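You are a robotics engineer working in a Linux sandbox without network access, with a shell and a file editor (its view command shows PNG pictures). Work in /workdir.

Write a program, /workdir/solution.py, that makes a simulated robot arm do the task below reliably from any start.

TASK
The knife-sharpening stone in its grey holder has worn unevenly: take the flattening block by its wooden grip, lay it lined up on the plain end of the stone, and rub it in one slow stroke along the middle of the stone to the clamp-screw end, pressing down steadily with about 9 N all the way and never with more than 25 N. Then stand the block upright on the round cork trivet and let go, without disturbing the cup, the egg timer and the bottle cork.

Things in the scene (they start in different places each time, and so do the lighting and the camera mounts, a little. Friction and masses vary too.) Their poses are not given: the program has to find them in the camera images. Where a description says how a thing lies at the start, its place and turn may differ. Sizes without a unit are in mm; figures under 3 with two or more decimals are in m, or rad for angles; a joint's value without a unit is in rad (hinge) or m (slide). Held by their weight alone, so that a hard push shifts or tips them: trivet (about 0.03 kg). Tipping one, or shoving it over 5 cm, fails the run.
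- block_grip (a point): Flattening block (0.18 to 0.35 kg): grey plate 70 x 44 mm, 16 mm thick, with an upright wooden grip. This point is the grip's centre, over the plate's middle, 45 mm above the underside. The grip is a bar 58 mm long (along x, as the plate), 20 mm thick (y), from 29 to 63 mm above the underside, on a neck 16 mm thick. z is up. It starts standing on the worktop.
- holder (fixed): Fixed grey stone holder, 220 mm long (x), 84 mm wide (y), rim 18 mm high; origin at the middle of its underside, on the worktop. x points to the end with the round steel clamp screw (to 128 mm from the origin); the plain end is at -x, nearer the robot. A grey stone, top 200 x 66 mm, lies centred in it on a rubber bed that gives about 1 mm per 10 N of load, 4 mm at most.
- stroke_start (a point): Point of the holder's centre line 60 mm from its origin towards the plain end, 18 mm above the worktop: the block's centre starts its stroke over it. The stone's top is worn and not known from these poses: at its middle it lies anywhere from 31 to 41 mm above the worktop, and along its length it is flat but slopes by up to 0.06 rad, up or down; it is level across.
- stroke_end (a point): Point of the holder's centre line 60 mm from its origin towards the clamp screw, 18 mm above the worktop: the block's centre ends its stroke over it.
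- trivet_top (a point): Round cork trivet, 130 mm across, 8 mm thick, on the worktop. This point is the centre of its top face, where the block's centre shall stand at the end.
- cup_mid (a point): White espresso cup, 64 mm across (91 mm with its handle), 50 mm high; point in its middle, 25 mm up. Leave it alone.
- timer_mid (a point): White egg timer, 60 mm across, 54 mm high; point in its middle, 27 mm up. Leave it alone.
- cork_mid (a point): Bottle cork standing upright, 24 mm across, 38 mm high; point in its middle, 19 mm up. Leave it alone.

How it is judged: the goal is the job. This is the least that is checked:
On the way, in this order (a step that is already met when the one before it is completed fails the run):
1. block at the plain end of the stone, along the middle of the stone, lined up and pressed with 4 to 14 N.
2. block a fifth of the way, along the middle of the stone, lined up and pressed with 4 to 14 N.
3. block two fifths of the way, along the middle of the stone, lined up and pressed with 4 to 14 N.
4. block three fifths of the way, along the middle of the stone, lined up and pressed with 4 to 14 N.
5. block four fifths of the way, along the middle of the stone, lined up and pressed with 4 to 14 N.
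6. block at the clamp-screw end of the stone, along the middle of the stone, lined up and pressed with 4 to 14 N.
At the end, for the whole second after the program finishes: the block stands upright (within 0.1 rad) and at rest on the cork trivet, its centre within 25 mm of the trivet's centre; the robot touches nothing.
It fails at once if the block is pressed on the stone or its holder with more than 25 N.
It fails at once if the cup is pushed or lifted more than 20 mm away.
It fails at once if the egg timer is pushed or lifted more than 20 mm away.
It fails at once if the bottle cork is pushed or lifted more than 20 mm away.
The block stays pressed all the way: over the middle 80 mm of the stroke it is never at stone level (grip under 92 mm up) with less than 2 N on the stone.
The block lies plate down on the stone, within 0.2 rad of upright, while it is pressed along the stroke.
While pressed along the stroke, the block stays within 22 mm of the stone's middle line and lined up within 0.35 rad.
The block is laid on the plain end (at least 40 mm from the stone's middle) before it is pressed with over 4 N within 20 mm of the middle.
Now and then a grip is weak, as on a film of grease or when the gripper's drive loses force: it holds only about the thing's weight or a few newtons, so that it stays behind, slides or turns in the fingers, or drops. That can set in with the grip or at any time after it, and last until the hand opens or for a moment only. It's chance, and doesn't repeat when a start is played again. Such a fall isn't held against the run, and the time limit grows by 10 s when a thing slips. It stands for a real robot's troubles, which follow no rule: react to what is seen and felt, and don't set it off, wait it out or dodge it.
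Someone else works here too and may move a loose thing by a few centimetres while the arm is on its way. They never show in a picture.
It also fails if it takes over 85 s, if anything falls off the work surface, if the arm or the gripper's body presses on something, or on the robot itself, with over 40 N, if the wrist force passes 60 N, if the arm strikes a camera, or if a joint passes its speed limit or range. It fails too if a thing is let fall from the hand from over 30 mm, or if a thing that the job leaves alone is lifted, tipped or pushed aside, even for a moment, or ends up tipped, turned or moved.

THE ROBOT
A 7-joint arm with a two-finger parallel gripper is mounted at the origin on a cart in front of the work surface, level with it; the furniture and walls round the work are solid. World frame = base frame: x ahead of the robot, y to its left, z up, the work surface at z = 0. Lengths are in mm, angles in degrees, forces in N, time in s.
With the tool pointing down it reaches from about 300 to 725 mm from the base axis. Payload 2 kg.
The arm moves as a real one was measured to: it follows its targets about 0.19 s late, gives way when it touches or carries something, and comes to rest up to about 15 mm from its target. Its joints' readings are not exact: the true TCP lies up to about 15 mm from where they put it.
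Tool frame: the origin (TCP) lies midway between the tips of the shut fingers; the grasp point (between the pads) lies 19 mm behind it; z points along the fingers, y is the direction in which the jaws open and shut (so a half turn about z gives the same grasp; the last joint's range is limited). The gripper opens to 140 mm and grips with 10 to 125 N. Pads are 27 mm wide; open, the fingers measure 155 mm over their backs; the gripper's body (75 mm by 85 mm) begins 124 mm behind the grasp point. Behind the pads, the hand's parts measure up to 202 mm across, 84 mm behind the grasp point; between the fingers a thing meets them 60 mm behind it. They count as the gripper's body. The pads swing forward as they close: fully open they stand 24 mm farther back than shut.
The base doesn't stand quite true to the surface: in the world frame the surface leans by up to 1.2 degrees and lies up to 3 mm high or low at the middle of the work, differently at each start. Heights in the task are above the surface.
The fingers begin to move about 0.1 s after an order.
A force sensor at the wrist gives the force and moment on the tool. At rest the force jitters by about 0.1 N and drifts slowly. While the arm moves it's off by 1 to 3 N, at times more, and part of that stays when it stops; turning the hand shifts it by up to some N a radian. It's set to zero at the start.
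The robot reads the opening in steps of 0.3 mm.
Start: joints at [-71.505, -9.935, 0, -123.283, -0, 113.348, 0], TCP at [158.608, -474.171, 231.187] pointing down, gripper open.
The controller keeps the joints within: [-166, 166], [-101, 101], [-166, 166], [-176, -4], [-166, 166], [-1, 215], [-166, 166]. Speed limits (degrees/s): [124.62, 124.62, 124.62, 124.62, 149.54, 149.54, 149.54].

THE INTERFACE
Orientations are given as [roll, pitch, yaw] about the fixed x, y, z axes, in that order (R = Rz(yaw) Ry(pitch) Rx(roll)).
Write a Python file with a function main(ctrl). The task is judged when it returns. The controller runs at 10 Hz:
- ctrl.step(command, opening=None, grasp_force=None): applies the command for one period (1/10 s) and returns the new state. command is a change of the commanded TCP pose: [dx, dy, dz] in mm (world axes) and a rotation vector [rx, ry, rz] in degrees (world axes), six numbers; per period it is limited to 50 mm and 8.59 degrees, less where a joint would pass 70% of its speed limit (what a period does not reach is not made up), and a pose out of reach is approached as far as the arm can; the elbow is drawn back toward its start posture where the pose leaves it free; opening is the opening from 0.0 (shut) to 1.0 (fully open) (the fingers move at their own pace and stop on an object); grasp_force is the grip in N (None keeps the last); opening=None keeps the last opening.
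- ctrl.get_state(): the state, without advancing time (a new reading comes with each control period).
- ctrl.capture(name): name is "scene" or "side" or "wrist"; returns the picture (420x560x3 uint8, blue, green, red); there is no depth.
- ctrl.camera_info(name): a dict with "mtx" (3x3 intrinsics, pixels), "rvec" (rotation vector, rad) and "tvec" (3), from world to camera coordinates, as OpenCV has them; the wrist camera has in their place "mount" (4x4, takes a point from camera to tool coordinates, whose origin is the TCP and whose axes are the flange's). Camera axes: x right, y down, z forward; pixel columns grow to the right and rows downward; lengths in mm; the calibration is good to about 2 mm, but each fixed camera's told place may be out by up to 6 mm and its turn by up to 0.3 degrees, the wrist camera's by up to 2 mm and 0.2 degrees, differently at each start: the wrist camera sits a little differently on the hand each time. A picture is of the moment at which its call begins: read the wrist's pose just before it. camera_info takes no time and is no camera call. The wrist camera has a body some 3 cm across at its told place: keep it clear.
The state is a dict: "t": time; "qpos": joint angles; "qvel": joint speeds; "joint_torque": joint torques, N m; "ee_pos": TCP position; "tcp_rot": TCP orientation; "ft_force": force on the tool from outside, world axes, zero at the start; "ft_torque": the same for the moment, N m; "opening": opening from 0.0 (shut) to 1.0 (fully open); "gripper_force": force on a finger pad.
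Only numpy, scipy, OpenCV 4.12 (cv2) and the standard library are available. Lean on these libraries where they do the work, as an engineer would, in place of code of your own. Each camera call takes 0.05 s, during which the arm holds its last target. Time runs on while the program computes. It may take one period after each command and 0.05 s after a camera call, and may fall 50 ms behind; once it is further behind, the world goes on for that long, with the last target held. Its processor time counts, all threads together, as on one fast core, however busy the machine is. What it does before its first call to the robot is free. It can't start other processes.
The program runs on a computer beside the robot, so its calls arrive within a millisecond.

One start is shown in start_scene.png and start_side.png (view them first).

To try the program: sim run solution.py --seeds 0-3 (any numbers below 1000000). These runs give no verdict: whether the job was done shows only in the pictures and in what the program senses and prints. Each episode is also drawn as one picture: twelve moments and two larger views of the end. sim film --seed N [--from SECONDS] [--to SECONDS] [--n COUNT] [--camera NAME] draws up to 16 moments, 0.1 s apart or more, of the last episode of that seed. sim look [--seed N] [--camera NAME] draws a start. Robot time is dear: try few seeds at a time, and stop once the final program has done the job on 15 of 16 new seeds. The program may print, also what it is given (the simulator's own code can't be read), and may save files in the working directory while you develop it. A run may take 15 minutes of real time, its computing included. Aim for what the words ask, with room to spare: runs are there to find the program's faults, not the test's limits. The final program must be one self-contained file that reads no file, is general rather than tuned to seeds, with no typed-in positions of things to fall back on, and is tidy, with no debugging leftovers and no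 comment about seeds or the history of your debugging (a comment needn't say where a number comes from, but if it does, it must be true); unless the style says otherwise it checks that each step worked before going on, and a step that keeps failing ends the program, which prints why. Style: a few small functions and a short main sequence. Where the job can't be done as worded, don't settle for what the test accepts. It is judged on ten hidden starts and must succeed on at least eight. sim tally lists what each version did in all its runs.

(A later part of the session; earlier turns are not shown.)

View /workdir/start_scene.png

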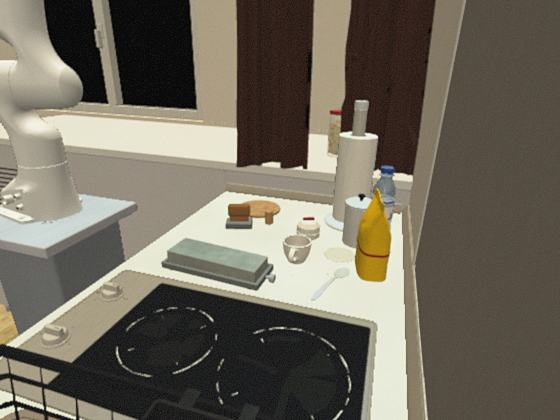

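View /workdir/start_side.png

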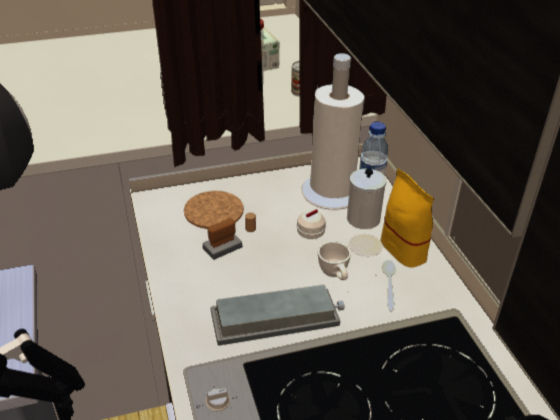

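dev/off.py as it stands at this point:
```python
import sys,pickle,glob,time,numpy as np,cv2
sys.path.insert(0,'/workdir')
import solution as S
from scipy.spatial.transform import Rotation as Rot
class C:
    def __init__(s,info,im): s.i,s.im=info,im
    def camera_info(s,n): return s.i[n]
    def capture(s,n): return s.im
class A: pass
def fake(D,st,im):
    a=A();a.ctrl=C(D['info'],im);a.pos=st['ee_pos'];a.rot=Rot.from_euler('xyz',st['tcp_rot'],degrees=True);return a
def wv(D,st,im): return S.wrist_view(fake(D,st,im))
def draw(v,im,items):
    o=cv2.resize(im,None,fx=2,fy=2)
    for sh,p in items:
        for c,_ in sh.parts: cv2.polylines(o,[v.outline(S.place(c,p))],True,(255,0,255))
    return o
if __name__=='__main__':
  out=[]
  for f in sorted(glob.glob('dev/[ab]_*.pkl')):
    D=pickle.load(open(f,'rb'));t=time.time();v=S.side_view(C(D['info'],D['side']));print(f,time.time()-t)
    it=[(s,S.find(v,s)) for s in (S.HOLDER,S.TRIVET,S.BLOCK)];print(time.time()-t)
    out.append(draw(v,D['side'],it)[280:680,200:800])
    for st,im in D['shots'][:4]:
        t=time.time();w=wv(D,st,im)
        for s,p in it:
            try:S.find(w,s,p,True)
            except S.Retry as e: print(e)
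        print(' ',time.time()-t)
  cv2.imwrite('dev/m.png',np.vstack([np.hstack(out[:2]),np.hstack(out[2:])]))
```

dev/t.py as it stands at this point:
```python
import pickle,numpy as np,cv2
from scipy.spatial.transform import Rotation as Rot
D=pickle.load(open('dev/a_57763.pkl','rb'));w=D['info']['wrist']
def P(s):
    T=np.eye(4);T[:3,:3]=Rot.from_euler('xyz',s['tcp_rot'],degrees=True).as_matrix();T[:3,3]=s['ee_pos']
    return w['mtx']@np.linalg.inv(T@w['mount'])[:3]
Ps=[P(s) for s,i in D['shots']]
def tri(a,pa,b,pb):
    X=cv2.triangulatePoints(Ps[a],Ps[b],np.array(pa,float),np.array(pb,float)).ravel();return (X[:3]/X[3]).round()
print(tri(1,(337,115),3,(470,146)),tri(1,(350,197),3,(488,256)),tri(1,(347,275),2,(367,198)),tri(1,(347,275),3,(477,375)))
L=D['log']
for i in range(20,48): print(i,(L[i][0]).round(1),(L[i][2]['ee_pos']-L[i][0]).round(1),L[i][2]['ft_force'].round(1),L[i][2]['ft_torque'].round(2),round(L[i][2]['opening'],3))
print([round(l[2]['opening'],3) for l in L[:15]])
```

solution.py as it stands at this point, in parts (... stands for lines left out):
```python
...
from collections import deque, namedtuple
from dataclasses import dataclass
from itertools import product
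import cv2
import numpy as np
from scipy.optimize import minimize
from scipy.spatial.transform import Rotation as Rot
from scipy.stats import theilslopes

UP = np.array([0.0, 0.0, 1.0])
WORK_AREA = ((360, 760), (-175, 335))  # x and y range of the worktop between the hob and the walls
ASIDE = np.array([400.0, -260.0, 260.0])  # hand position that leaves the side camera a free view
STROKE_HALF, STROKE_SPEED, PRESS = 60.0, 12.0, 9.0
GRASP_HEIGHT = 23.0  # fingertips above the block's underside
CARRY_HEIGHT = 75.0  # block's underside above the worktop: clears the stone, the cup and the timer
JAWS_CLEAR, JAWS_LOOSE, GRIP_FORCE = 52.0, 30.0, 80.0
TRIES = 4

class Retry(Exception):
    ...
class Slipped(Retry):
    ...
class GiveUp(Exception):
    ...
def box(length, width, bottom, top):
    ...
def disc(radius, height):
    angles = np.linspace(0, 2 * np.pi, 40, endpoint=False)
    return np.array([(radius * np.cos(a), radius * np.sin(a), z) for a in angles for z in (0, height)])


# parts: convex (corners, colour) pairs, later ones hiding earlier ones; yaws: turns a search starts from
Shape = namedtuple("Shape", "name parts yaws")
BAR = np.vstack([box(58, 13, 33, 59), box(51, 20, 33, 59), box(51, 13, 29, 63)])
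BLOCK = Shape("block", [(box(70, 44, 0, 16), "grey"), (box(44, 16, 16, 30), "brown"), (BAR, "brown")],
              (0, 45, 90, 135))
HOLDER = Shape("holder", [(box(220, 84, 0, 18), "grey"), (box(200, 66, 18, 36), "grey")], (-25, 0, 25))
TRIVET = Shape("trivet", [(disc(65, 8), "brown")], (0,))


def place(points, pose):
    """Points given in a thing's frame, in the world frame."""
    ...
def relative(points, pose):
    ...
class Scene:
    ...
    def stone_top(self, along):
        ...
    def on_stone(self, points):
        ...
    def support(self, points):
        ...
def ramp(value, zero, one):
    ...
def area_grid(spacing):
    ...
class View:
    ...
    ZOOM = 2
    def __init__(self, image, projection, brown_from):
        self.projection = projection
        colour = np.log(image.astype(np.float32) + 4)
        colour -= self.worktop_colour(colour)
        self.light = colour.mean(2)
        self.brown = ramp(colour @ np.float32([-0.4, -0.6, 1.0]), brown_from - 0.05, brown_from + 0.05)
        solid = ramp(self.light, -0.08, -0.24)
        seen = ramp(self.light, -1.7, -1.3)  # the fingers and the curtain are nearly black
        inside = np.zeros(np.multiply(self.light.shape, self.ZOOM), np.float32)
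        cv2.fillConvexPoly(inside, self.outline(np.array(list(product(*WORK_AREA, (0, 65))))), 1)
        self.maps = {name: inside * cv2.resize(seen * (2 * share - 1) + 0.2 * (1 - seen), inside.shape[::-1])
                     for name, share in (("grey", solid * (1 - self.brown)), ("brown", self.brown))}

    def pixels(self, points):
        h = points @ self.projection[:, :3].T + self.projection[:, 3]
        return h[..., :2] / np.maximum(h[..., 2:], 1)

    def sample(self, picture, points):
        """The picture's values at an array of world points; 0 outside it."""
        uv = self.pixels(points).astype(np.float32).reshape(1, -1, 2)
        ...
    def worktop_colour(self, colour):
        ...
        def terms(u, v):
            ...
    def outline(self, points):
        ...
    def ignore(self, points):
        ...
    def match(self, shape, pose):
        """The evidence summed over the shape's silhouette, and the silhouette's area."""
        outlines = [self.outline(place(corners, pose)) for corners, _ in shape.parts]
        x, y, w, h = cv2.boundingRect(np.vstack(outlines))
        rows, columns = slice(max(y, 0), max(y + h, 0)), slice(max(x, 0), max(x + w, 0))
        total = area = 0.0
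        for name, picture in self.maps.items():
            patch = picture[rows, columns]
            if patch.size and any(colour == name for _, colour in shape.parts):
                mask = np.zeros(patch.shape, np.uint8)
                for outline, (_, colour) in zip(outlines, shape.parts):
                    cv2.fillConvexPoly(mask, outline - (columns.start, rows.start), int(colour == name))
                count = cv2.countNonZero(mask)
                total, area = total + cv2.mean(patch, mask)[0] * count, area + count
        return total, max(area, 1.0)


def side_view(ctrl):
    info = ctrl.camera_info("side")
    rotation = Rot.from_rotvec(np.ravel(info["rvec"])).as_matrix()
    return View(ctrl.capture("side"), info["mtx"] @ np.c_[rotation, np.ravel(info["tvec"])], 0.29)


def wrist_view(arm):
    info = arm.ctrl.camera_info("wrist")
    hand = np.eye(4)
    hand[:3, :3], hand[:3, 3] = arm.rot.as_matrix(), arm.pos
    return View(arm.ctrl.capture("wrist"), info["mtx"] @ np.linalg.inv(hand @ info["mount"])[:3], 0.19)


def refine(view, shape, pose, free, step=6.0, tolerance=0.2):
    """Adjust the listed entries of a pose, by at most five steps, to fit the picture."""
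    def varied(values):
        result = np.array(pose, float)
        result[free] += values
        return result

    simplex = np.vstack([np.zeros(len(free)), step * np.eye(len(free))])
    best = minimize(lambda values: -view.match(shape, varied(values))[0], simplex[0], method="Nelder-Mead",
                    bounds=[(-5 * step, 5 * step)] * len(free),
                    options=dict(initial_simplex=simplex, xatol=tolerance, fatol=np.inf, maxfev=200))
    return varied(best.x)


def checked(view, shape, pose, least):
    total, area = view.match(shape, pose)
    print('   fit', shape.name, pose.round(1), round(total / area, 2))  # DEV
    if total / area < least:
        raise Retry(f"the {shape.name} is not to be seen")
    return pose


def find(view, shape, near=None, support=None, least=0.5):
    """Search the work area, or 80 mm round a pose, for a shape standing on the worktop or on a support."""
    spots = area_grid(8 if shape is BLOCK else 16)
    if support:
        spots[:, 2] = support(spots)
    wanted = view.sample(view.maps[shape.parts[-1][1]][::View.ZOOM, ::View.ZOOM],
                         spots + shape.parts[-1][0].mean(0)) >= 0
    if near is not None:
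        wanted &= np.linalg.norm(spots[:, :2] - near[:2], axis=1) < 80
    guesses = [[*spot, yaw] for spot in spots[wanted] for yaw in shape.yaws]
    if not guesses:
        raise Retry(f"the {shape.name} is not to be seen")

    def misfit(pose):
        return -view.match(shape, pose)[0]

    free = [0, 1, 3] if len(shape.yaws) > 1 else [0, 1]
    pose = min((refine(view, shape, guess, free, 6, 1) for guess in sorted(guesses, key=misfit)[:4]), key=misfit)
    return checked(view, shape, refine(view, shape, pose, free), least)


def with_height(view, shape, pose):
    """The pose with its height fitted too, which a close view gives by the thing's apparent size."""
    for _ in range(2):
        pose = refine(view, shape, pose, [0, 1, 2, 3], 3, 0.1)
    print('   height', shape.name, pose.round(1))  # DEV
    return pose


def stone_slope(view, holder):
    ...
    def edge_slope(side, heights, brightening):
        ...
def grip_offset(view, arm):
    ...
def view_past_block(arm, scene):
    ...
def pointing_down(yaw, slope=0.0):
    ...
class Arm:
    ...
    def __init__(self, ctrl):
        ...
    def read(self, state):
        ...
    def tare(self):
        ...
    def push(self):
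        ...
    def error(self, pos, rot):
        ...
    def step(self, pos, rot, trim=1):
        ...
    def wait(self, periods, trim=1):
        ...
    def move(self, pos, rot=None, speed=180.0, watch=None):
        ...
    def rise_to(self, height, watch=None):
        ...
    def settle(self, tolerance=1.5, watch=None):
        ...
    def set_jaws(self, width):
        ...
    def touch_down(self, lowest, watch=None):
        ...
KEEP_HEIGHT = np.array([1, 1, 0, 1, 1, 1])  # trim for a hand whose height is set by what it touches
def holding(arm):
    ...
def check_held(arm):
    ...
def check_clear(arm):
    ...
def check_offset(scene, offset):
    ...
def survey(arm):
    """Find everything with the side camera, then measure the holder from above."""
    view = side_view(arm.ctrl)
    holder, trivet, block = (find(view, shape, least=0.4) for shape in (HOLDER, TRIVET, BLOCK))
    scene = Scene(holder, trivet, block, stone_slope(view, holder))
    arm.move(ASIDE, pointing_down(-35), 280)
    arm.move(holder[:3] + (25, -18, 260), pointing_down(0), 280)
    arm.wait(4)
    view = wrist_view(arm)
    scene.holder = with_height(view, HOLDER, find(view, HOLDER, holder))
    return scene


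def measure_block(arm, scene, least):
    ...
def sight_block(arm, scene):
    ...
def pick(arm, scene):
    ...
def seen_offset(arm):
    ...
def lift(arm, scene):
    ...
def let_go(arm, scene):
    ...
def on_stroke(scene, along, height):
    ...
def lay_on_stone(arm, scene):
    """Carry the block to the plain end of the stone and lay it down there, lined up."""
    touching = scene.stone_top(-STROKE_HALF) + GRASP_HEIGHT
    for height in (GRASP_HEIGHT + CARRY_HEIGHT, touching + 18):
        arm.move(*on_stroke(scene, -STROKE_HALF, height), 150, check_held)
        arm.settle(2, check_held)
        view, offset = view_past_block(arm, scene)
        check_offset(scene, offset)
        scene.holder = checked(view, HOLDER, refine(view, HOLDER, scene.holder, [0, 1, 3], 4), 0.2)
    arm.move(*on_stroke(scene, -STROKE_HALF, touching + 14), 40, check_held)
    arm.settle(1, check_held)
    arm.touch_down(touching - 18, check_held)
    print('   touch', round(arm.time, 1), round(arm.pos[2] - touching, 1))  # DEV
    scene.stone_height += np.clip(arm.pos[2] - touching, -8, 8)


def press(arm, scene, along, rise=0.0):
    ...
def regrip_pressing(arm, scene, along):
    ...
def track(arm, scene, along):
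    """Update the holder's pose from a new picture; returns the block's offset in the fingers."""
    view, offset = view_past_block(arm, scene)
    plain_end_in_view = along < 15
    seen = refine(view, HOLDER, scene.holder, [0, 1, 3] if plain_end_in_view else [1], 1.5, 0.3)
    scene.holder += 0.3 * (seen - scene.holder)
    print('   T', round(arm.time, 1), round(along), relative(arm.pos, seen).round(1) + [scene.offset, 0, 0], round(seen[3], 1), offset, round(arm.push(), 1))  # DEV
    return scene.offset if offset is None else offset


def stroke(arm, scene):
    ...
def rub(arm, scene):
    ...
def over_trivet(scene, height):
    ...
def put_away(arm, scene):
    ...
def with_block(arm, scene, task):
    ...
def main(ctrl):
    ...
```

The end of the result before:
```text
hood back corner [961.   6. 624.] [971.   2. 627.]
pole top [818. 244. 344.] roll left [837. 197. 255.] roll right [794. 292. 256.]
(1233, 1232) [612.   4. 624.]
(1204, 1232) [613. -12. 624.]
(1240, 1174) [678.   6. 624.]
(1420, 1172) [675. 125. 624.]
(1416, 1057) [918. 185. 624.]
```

```bash
cd /workdir; python3 - <<'E'
s=open('solution.py').read()
s=s.replace("ASIDE = np.array([400.0, -260.0, 260.0])","HEADROOM = 180.0  # highest the fingertips may go under the cooker hood and the wall cabinets\nASIDE = np.array([400.0, -260.0, HEADROOM])")
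s=s.replace("(25, -18, 260)","(15, -18, HEADROOM)")
s=s.replace('''def refine(view, shape, pose, free, step=6.0, tolerance=0.2):
    """Adjust the listed entries of a pose, by at most five steps, to fit the picture."""
    def varied(values):
        result = np.array(pose, float)
        result[free] += values
        return result

''','''def refine(view, shape, pose, free, step=6.0, tolerance=0.2):
    """Shift a pose along the free directions, by at most five steps, to fit the picture."""
    def varied(values):
        return pose + values @ np.array(free)

''')
s=s.replace("TRIES = 4\n","TRIES = 4\nX, Y, _, YAW = np.eye(4)  # directions in which a pose can vary\n")
s=s.replace("free = [0, 1, 3] if len(shape.yaws) > 1 else [0, 1]","free = [X, Y, YAW] if len(shape.yaws) > 1 else [X, Y]")
s=s.replace("scene.holder, [0, 1, 3], 4)","scene.holder, [X, Y, YAW], 4)").replace("[0, 1, 3] if plain_end_in_view else [1]","[X, Y, YAW] if plain_end_in_view else [Y]")
s=s.replace("""    for _ in range(2):
        pose = refine(view, shape, pose, [0, 1, 2, 3], 3, 0.1)
""","""    sight = -np.linalg.solve(view.projection[:, :3], view.projection[:, 3]) - pose[:3]
    for step in (4, 1.5):
        pose = refine(view, shape, pose, [X, Y, np.r_[sight / sight[2], 0], YAW], step, 0.1)
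""")
open('solution.py','w').write(s)
E
cat > dev/o4.py <<'E'
from off import *
np.set_printoptions(suppress=True)
D=pickle.load(open('dev/a_57763.pkl','rb'));out=[]
for i in list(range(1,7))+list(range(9,21)):
    im=cv2.imread(f'pics/look_{i}.png');v=S.side_view(C(D['info'],im))
    e=np.dstack([v.maps['grey'],v.maps['grey']*0,v.maps['brown']]);o=np.clip(e*255,0,255).astype('u1');o[(e==0).all(2)]=60
    print(i)
    for s in (S.HOLDER,S.TRIVET,S.BLOCK):
        p=S.find(v,s,least=0)
        for c,_ in s.parts: cv2.polylines(o,[v.outline(S.place(c,p))],True,(0,255,0))
    out.append(o[290:700,220:740])
cv2.imwrite('dev/m.png',np.vstack([np.hstack(out[i:i+4]) for i in range(0,16,4)]))
for f in sorted(glob.glob('dev/r_*.pkl')):
    D=pickle.load(open(f,'rb'));print(f)
    for k,sh in ((1,S.HOLDER),(2,S.BLOCK),(3,S.BLOCK)):
        try: w=wv(D,*D['shots'][k][1:]);S.with_height(w,sh,S.find(w,sh,least=.7))
        except Exception as e: print(e)
E
OMP_NUM_THREADS=1 python3 dev/o4.py | tr -s ' ' | paste -sd' ' | sed 's/ \([0-9]\+\)  fit/\n\1 fit/g; s/dev/\ndev/g'
```

View /workdir/dev/m.png

```text
1  fit holder [609. 6.8 0. 13.5] 0.93  fit trivet [442.6 130.9 0. 0. ] 0.84  fit block [650.8 225.2 0. 41.1] 0.77
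2 fit holder [554.7 -96.2 0. -12.8] 0.79  fit trivet [471.5 142.7 0. 0. ] 0.63  fit block [588.8 151.4 0. 95.5] 0.6
3 fit holder [482.4 -56.1 0. -0.4] 0.79  fit trivet [600.6 122.9 0. 0. ] 0.68  fit block [481.1 62.6 0. 89.8] 0.66
4 fit holder [464.9 -82.4 0. -15.7] 0.76  fit trivet [533.4 201.5 0. 0. ] 0.67  fit block [544. 56.7 0. 94.8] 0.78
5 fit holder [ 514. -137.3 0. -12.4] 0.77  fit trivet [603.4 165. 0. 0. ] 0.64  fit block [482.6 23.2 0. 132.6] 0.62
6 fit holder [510.8 -79.9 0. -5.9] 0.8  fit trivet [448.5 205.8 0. 0. ] 0.64  fit block [577.1 108.7 0. 121.8] 0.63
9 fit holder [494.7 -80.1 0. -13.4] 0.67  fit trivet [637.4 85.1 0. 0. ] 0.6  fit block [473.4 85.5 0. 120.4] 0.64
10 fit holder [ 483.9 -117.6 0. 12.2] 0.84  fit trivet [611.9 71.5 0. 0. ] 0.59  fit block [498.9 248.3 0. 17. ] 0.79
11 fit holder [521.4 -19.5 0. 5. ] 0.85  fit trivet [457.5 176.9 0. 0. ] 0.61  fit block [570.6 217.4 0. 122.4] 0.77
12 fit holder [504.5 -68.5 0. -15.8] 0.95  fit trivet [520.3 97.4 0. 0. ] 0.55  fit block [654.4 80.3 0. 91.9] 0.44
13 fit holder [ 543.3 -141.1 0. -19.8] 0.75  fit trivet [558.4 28.4 0. 0. ] 0.63  fit block [424.9 101.7 0. -4.9] 0.75
14 fit holder [ 490.8 -137.4 0. -12. ] 0.8  fit trivet [534.1 20.2 0. 0. ] 0.66  fit block [629. 196.4 0. 149.1] 0.49
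15 fit holder [507.8 -44.4 0. -9.4] 0.78  fit trivet [598.9 164.9 0. 0. ] 0.58  fit block [440.1 162.6 0. 59.2] 0.59
16 fit holder [526.6 -90.4 0. 7.8] 0.88  fit trivet [578.8 60.5 0. 0. ] 0.79  fit block [546.5 226.9 0. 5.7] 0.71
17 fit holder [473.5 329.6 0. 6. ] 0.88  fit trivet [503.3 89.1 0. 0. ] 0.62  fit block [461.7 341.5 0. 72.1] 0.55
18 fit holder [554.4 -57.8 0. -9.3] 0.68  fit trivet [631.9 93.9 0. 0. ] 0.76  fit block [492.5 62.7 0. 91.1] 0.72
19 fit holder [570.5 -83. 0. -8. ] 0.81  fit trivet [631.8 169.8 0. 0. ] 0.6  fit block [601.8 112.3 0. -5.6] 0.62
20 fit holder [489.2 28.3 0. -16. ] 0.7  fit trivet [521.5 207.9 0. 0. ] 0.68  fit block [619.2 107.8 0. 138. ] 0.64 
dev/r_57326.pkl  fit holder [515.8 -54.9 0. -14.2] 1.0  height holder [515.7 -54.6 5.1 -14.2]  fit block [659.5 123.6 0. 102.6] 0.93  height block [659.5 124. -0.6 102.6]  fit block [472.9 -34.2 0. 111.4] 0.97  height block [484.8 -31.3 20.1 111.2] 
dev/r_57762.pkl  fit holder [505.9 -79.8 0. -11.3] 0.99  height holder [505.5 -79.7 2.5 -11.5]  fit block [476.9 104.6 0. 122.4] 0.9  height block [476.9 105.4 -1.3 122.6]  fit block [483.2 107.3 0. 123.4] 0.93  height block [483.2 107.3 -0.2 123.4] 
dev/r_58833.pkl  fit holder [544.9 -11.7 0. 7.6] 0.97  height holder [544.5 -11.7 3.1 7.4]  fit block [572.2 246.6 0. 129.6] 0.92  height block [572.2 246.5 0.1 129.4]  fit block [516.1 214.2 0. 127.9] 0.38 the block is not to be seen 
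dev/r_59258.pkl  fit holder [ 506.7 -114.8 0. 7.6] 0.98  height holder [ 506.3 -114.7 4. 7.7]  fit block [537.2 282.7 0. 13.7] 0.92  height block [537.2 282.1 0.8 13.8]  fit block [483.3 127.6 0. 3.3] 0.2 the block is not to be seen
```

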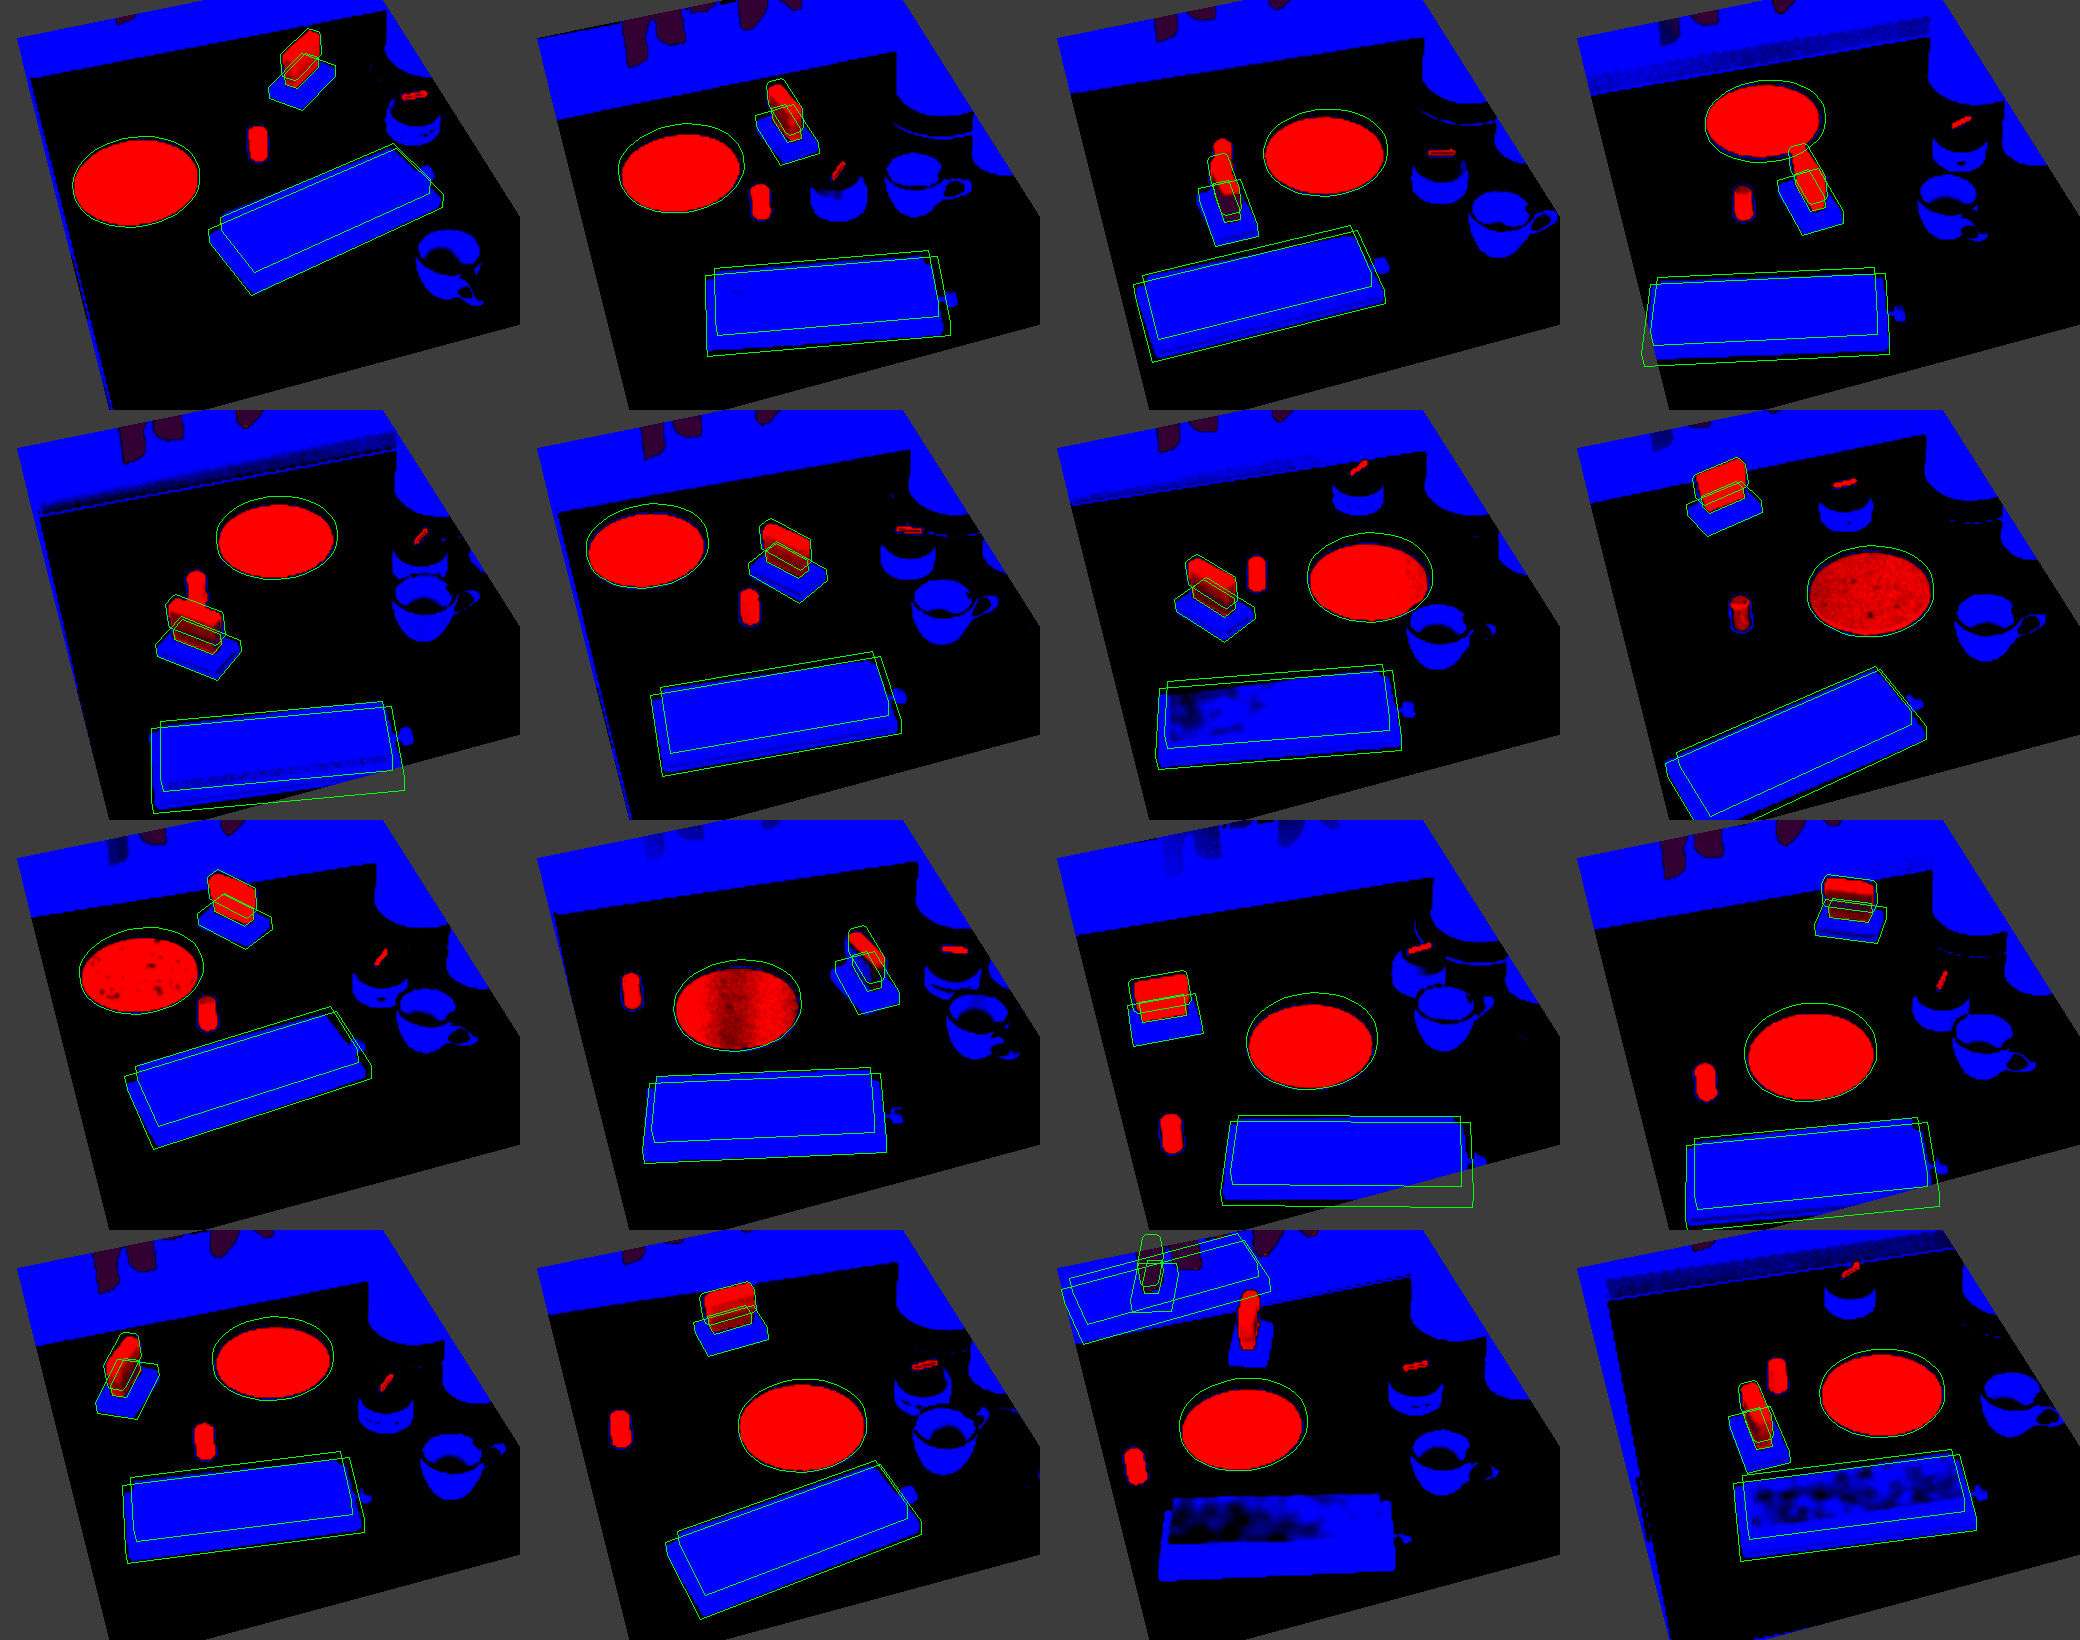

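```bash
cd /workdir; python3 - <<'E'
s=open('solution.py').read()
a=s.index("        self.light = colour.mean(2)");b=s.index("    def pixels")
s=s[:a]+'''        self.light = colour.mean(2)
        self.warm = colour @ np.float32([-0.4, -0.6, 1.0])  # DEV
        self.brown = ramp(colour @ np.float32([-0.4, -0.6, 1.0]), brown_from - 0.05, brown_from + 0.05)
        grey = ramp(colour.min(2), -0.07, -0.2) * (1 - self.brown)
        seen = ramp(self.light, -1.8, -1.4)  # the fingers and the curtain are nearly black
        self.maps = {"grey": self.within_area(seen * (2 * grey - 1) + 0.2 * (1 - seen), 16),
                     "brown": self.within_area(seen * (2 * self.brown - 1) + 0.2 * (1 - seen), 65),
                     "not brown": self.within_area(-0.6 * seen * self.brown, 65)}

    def within_area(self, picture, height):
        """The picture enlarged, and blank where it cannot show a thing of that height in the work area."""
        picture = cv2.resize(picture, None, fx=self.ZOOM, fy=self.ZOOM)
        corners = np.array(list(product(*WORK_AREA, (0, height))))
        return picture * cv2.fillConvexPoly(np.zeros_like(picture), self.outline(corners), 1)

'''+s[b:]
s=s.replace('''"""The evidence summed over the shape's silhouette, and the silhouette's area."""''','''"""The evidence summed over the shape's silhouette."""''')
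s=s.replace("total = area = 0.0","total = 0.0").replace('''                count = cv2.countNonZero(mask)
                total, area = total + cv2.mean(patch, mask)[0] * count, area + count
        return total, max(area, 1.0)''','''                total += cv2.mean(patch, mask)[0] * cv2.countNonZero(mask)
        return total''')
s=s.replace("varied(values))[0]","varied(values))").replace("return -view.match(shape, pose)[0]","return -view.match(shape, pose)")
s=s.replace('''    total, area = view.match(shape, pose)
    print('   fit', shape.name, pose.round(1), round(total / area, 2))  # DEV
    if total / area < least:''','''    """The pose, if the mean evidence over the shape's silhouette is good enough."""
    body = np.vstack([corners for corners, colour in shape.parts if colour != "not brown"])
    quality = view.match(shape, pose) / max(cv2.contourArea(view.outline(place(body, pose))), 1)
    print('   fit', shape.name, pose.round(1).tolist(), round(quality, 2))  # DEV
    if quality < least:''')
s=s.replace('''BLOCK = Shape("block", [(box(70, 44, 0, 16), "grey"), (box(44, 16, 16, 30), "brown"), (BAR, "brown")],
              (0, 45, 90, 135))''','''BLOCK = Shape("block", [(box(80, 42, 22, 70), "not brown"),  # tells the grip from a patch of the trivet
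                        (box(70, 44, 0, 16), "grey"), (box(44, 16, 16, 30), "brown"), (BAR, "brown")],
              (0, 45, 90, 135))''')
s=s.replace("np.ravel(info[\"tvec\"])], 0.29)","np.ravel(info[\"tvec\"])], 0.24)")
s=s.replace("pose.round(1))  # DEV","pose.round(1).tolist())  # DEV")
open('solution.py','w').write(s)
E
cat > dev/o5.py <<'E'
from off import *
import io,contextlib
for f in sorted(glob.glob('dev/r_*.pkl')):
    D=pickle.load(open(f,'rb'));o=f
    for k in (0,1,2):
      v=S.side_view(C(D['info'],D['shots'][0][2])) if k==0 else wv(D,*D['shots'][k][1:])
      try:
        with contextlib.redirect_stdout(io.StringIO()): p=S.find(v,[S.TRIVET,S.HOLDER,S.BLOCK][k],least=0)
      except S.Retry: continue
      def st(pts):
        P=S.place(np.array(pts,float),p);return f"w{np.median(v.sample(v.warm,P)):.2f} l{np.median(v.sample(v.light,P)):.2f}"
      if k==0:o+=' | side trivet '+st([(0,0,8),(20,0,8),(-20,0,8)])
      if k==1:o+=' | stone '+st([(0,0,36),(60,0,36),(-60,0,36)])+' rim '+st([(0,39,18),(0,-39,18),(-107,0,18)])
      if k==2:o+=' | woodtop '+st([(0,0,63),(15,0,63),(-15,0,63)])+' woodside '+st([(0,0,40),(15,0,40),(-15,0,40)])+' plate '+st([(29,17,16),(-29,17,16),(29,-17,16),(-29,-17,16)])
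    print(o)
E
python3 dev/o5.py; OMP_NUM_THREADS=1 python3 dev/o4.py | tr -s ' ' | paste -sd' ' | sed 's/ \([0-9]\+\)  fit/\n\1 fit/g; s/dev/\ndev/g'
```

View /workdir/dev/m.png

```text
dev/r_57326.pkl | side trivet w0.33 l-0.33 | stone w-0.06 l-0.43 rim w0.03 l-0.38 | woodtop w0.39 l-0.55 woodside w0.41 l-0.59 plate w-0.03 l-0.52
dev/r_57762.pkl | side trivet w0.35 l-0.42 | stone w-0.04 l-0.33 rim w0.06 l-0.34 | woodtop w0.42 l-0.76 woodside w0.49 l-1.09 plate w0.06 l-0.44
dev/r_58833.pkl | side trivet w0.35 l-0.38 | stone w-0.05 l-0.48 rim w0.10 l-0.24 | woodtop w0.34 l-0.55 woodside w0.30 l-0.89 plate w0.10 l-0.29
dev/r_59258.pkl | side trivet w0.33 l-0.39 | stone w-0.02 l-0.39 rim w0.05 l-0.31 | woodtop w0.41 l-0.58 woodside w0.49 l-1.16 plate w0.05 l-0.36
1  fit holder [608.5, 6.7, 0.0, 13.7] 0.96  fit trivet [442.6, 130.9, 0.0, 0.0] 0.88  fit block [651.0, 225.1, 0.0, 40.9] 0.79
2 fit holder [553.8, -94.4, 0.0, -13.5] 0.85  fit trivet [470.2, 142.1, 0.0, 0.0] 0.66  fit block [588.2, 149.8, 0.0, 95.7] 0.66
3 fit holder [483.4, -55.8, 0.0, -0.1] 0.83  fit trivet [598.9, 123.1, 0.0, 0.0] 0.72  fit block [481.0, 60.9, 0.0, 90.4] 0.65
4 fit holder [467.1, -80.3, 0.0, -16.5] 0.8  fit trivet [532.0, 199.9, 0.0, 0.0] 0.71  fit block [543.8, 55.5, 0.0, 95.0] 0.68
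5 fit holder [512.9, -137.8, 0.0, -11.1] 0.69  fit trivet [602.1, 164.4, 0.0, 0.0] 0.68  fit block [482.3, 22.1, 0.0, 132.2] 0.63
6 fit holder [509.2, -79.2, 0.0, -6.1] 0.83  fit trivet [448.3, 204.6, 0.0, 0.0] 0.67  fit block [578.0, 108.2, 0.0, 122.1] 0.69
9 fit holder [494.6, -79.2, 0.0, -12.6] 0.75  fit trivet [637.4, 85.1, 0.0, 0.0] 0.64  fit block [473.0, 84.6, 0.0, 119.9] 0.67
10 fit holder [483.4, -117.1, 0.0, 11.9] 0.88  fit trivet [611.0, 72.0, 0.0, 0.0] 0.78  fit block [499.5, 248.4, 0.0, 16.0] 0.75
11 fit holder [521.5, -19.6, 0.0, 5.1] 0.88  fit trivet [456.3, 176.0, 0.0, 0.0] 0.67  fit block [571.0, 218.2, 0.0, 126.0] 0.7
12 fit holder [504.1, -68.4, 0.0, -16.1] 0.97  fit trivet [520.4, 95.6, 0.0, 0.0] 0.77  fit block [652.5, 77.5, 0.0, 97.9] 0.66
13 fit holder [543.2, -140.3, 0.0, -19.4] 0.78  fit trivet [557.9, 27.2, 0.0, 0.0] 0.67  fit block [424.6, 100.6, 0.0, -4.1] 0.78
14 fit holder [491.1, -136.9, 0.0, -12.4] 0.83  fit trivet [534.1, 20.3, 0.0, 0.0] 0.69  fit block [627.9, 196.6, 0.0, 149.2] 0.54
15 fit holder [509.0, -44.6, 0.0, -9.4] 0.82  fit trivet [599.1, 165.4, 0.0, 0.0] 0.62  fit block [440.5, 162.4, 0.0, 57.0] 0.62
16 fit holder [525.9, -90.1, 0.0, 8.8] 0.92  fit trivet [577.7, 59.1, 0.0, 0.0] 0.83  fit block [547.2, 227.9, 0.0, 6.0] 0.77
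17 fit holder [497.4, -78.4, 0.0, -16.6] 0.84  fit trivet [502.2, 88.9, 0.0, 0.0] 0.65  fit block [467.6, 331.3, 0.0, 33.3] 0.34
18 fit holder [555.3, -59.8, 0.0, -8.7] 0.79  fit trivet [632.4, 93.8, 0.0, 0.0] 0.8  fit block [492.3, 62.5, 0.0, 90.6] 0.76
19 fit holder [569.8, -83.7, 0.0, -7.9] 0.83  fit trivet [632.8, 169.5, 0.0, 0.0] 0.64  fit block [458.1, 106.9, 0.0, 47.4] 0.67
20 fit holder [489.4, 26.7, 0.0, -15.2] 0.76  fit trivet [522.3, 206.0, 0.0, 0.0] 0.73  fit block [620.0, 107.6, 0.0, 138.0] 0.72 
dev/r_57326.pkl  fit holder [515.4, -54.9, 0.0, -13.9] 1.0  height holder [515.8, -54.6, 4.5, -14.2]  fit block [659.7, 123.7, 0.0, 102.8] 0.9  height block [659.6, 123.2, 0.9, 102.7]  fit block [472.5, -34.9, 0.0, 111.2] 0.3 the block is not to be seen 
dev/r_57762.pkl  fit holder [505.9, -79.9, 0.0, -11.5] 1.0  height holder [505.5, -79.8, 3.6, -11.4]  fit block [477.0, 104.5, 0.0, 122.8] 0.84  height block [476.9, 105.1, -0.8, 122.6]  fit block [483.1, 107.1, 0.0, 122.8] 0.92  height block [483.1, 107.2, 0.3, 123.4] 
dev/r_58833.pkl  fit holder [544.9, -11.9, 0.0, 7.4] 1.01  height holder [544.3, -11.7, 4.0, 7.5]  fit block [572.2, 246.5, 0.0, 129.5] 0.86  height block [572.2, 246.4, 0.2, 129.5]  fit block [581.0, 245.1, 0.0, 129.4] 0.59 the block is not to be seen 
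dev/r_59258.pkl  fit holder [506.4, -114.8, 0.0, 7.8] 1.01  height holder [506.2, -114.7, 4.7, 7.6]  fit block [537.3, 282.6, 0.0, 13.5] 0.85  height block [537.3, 282.0, 0.9, 13.7]  fit block [482.9, 127.4, 0.0, 4.2] 0.2 the block is not to be seen
```

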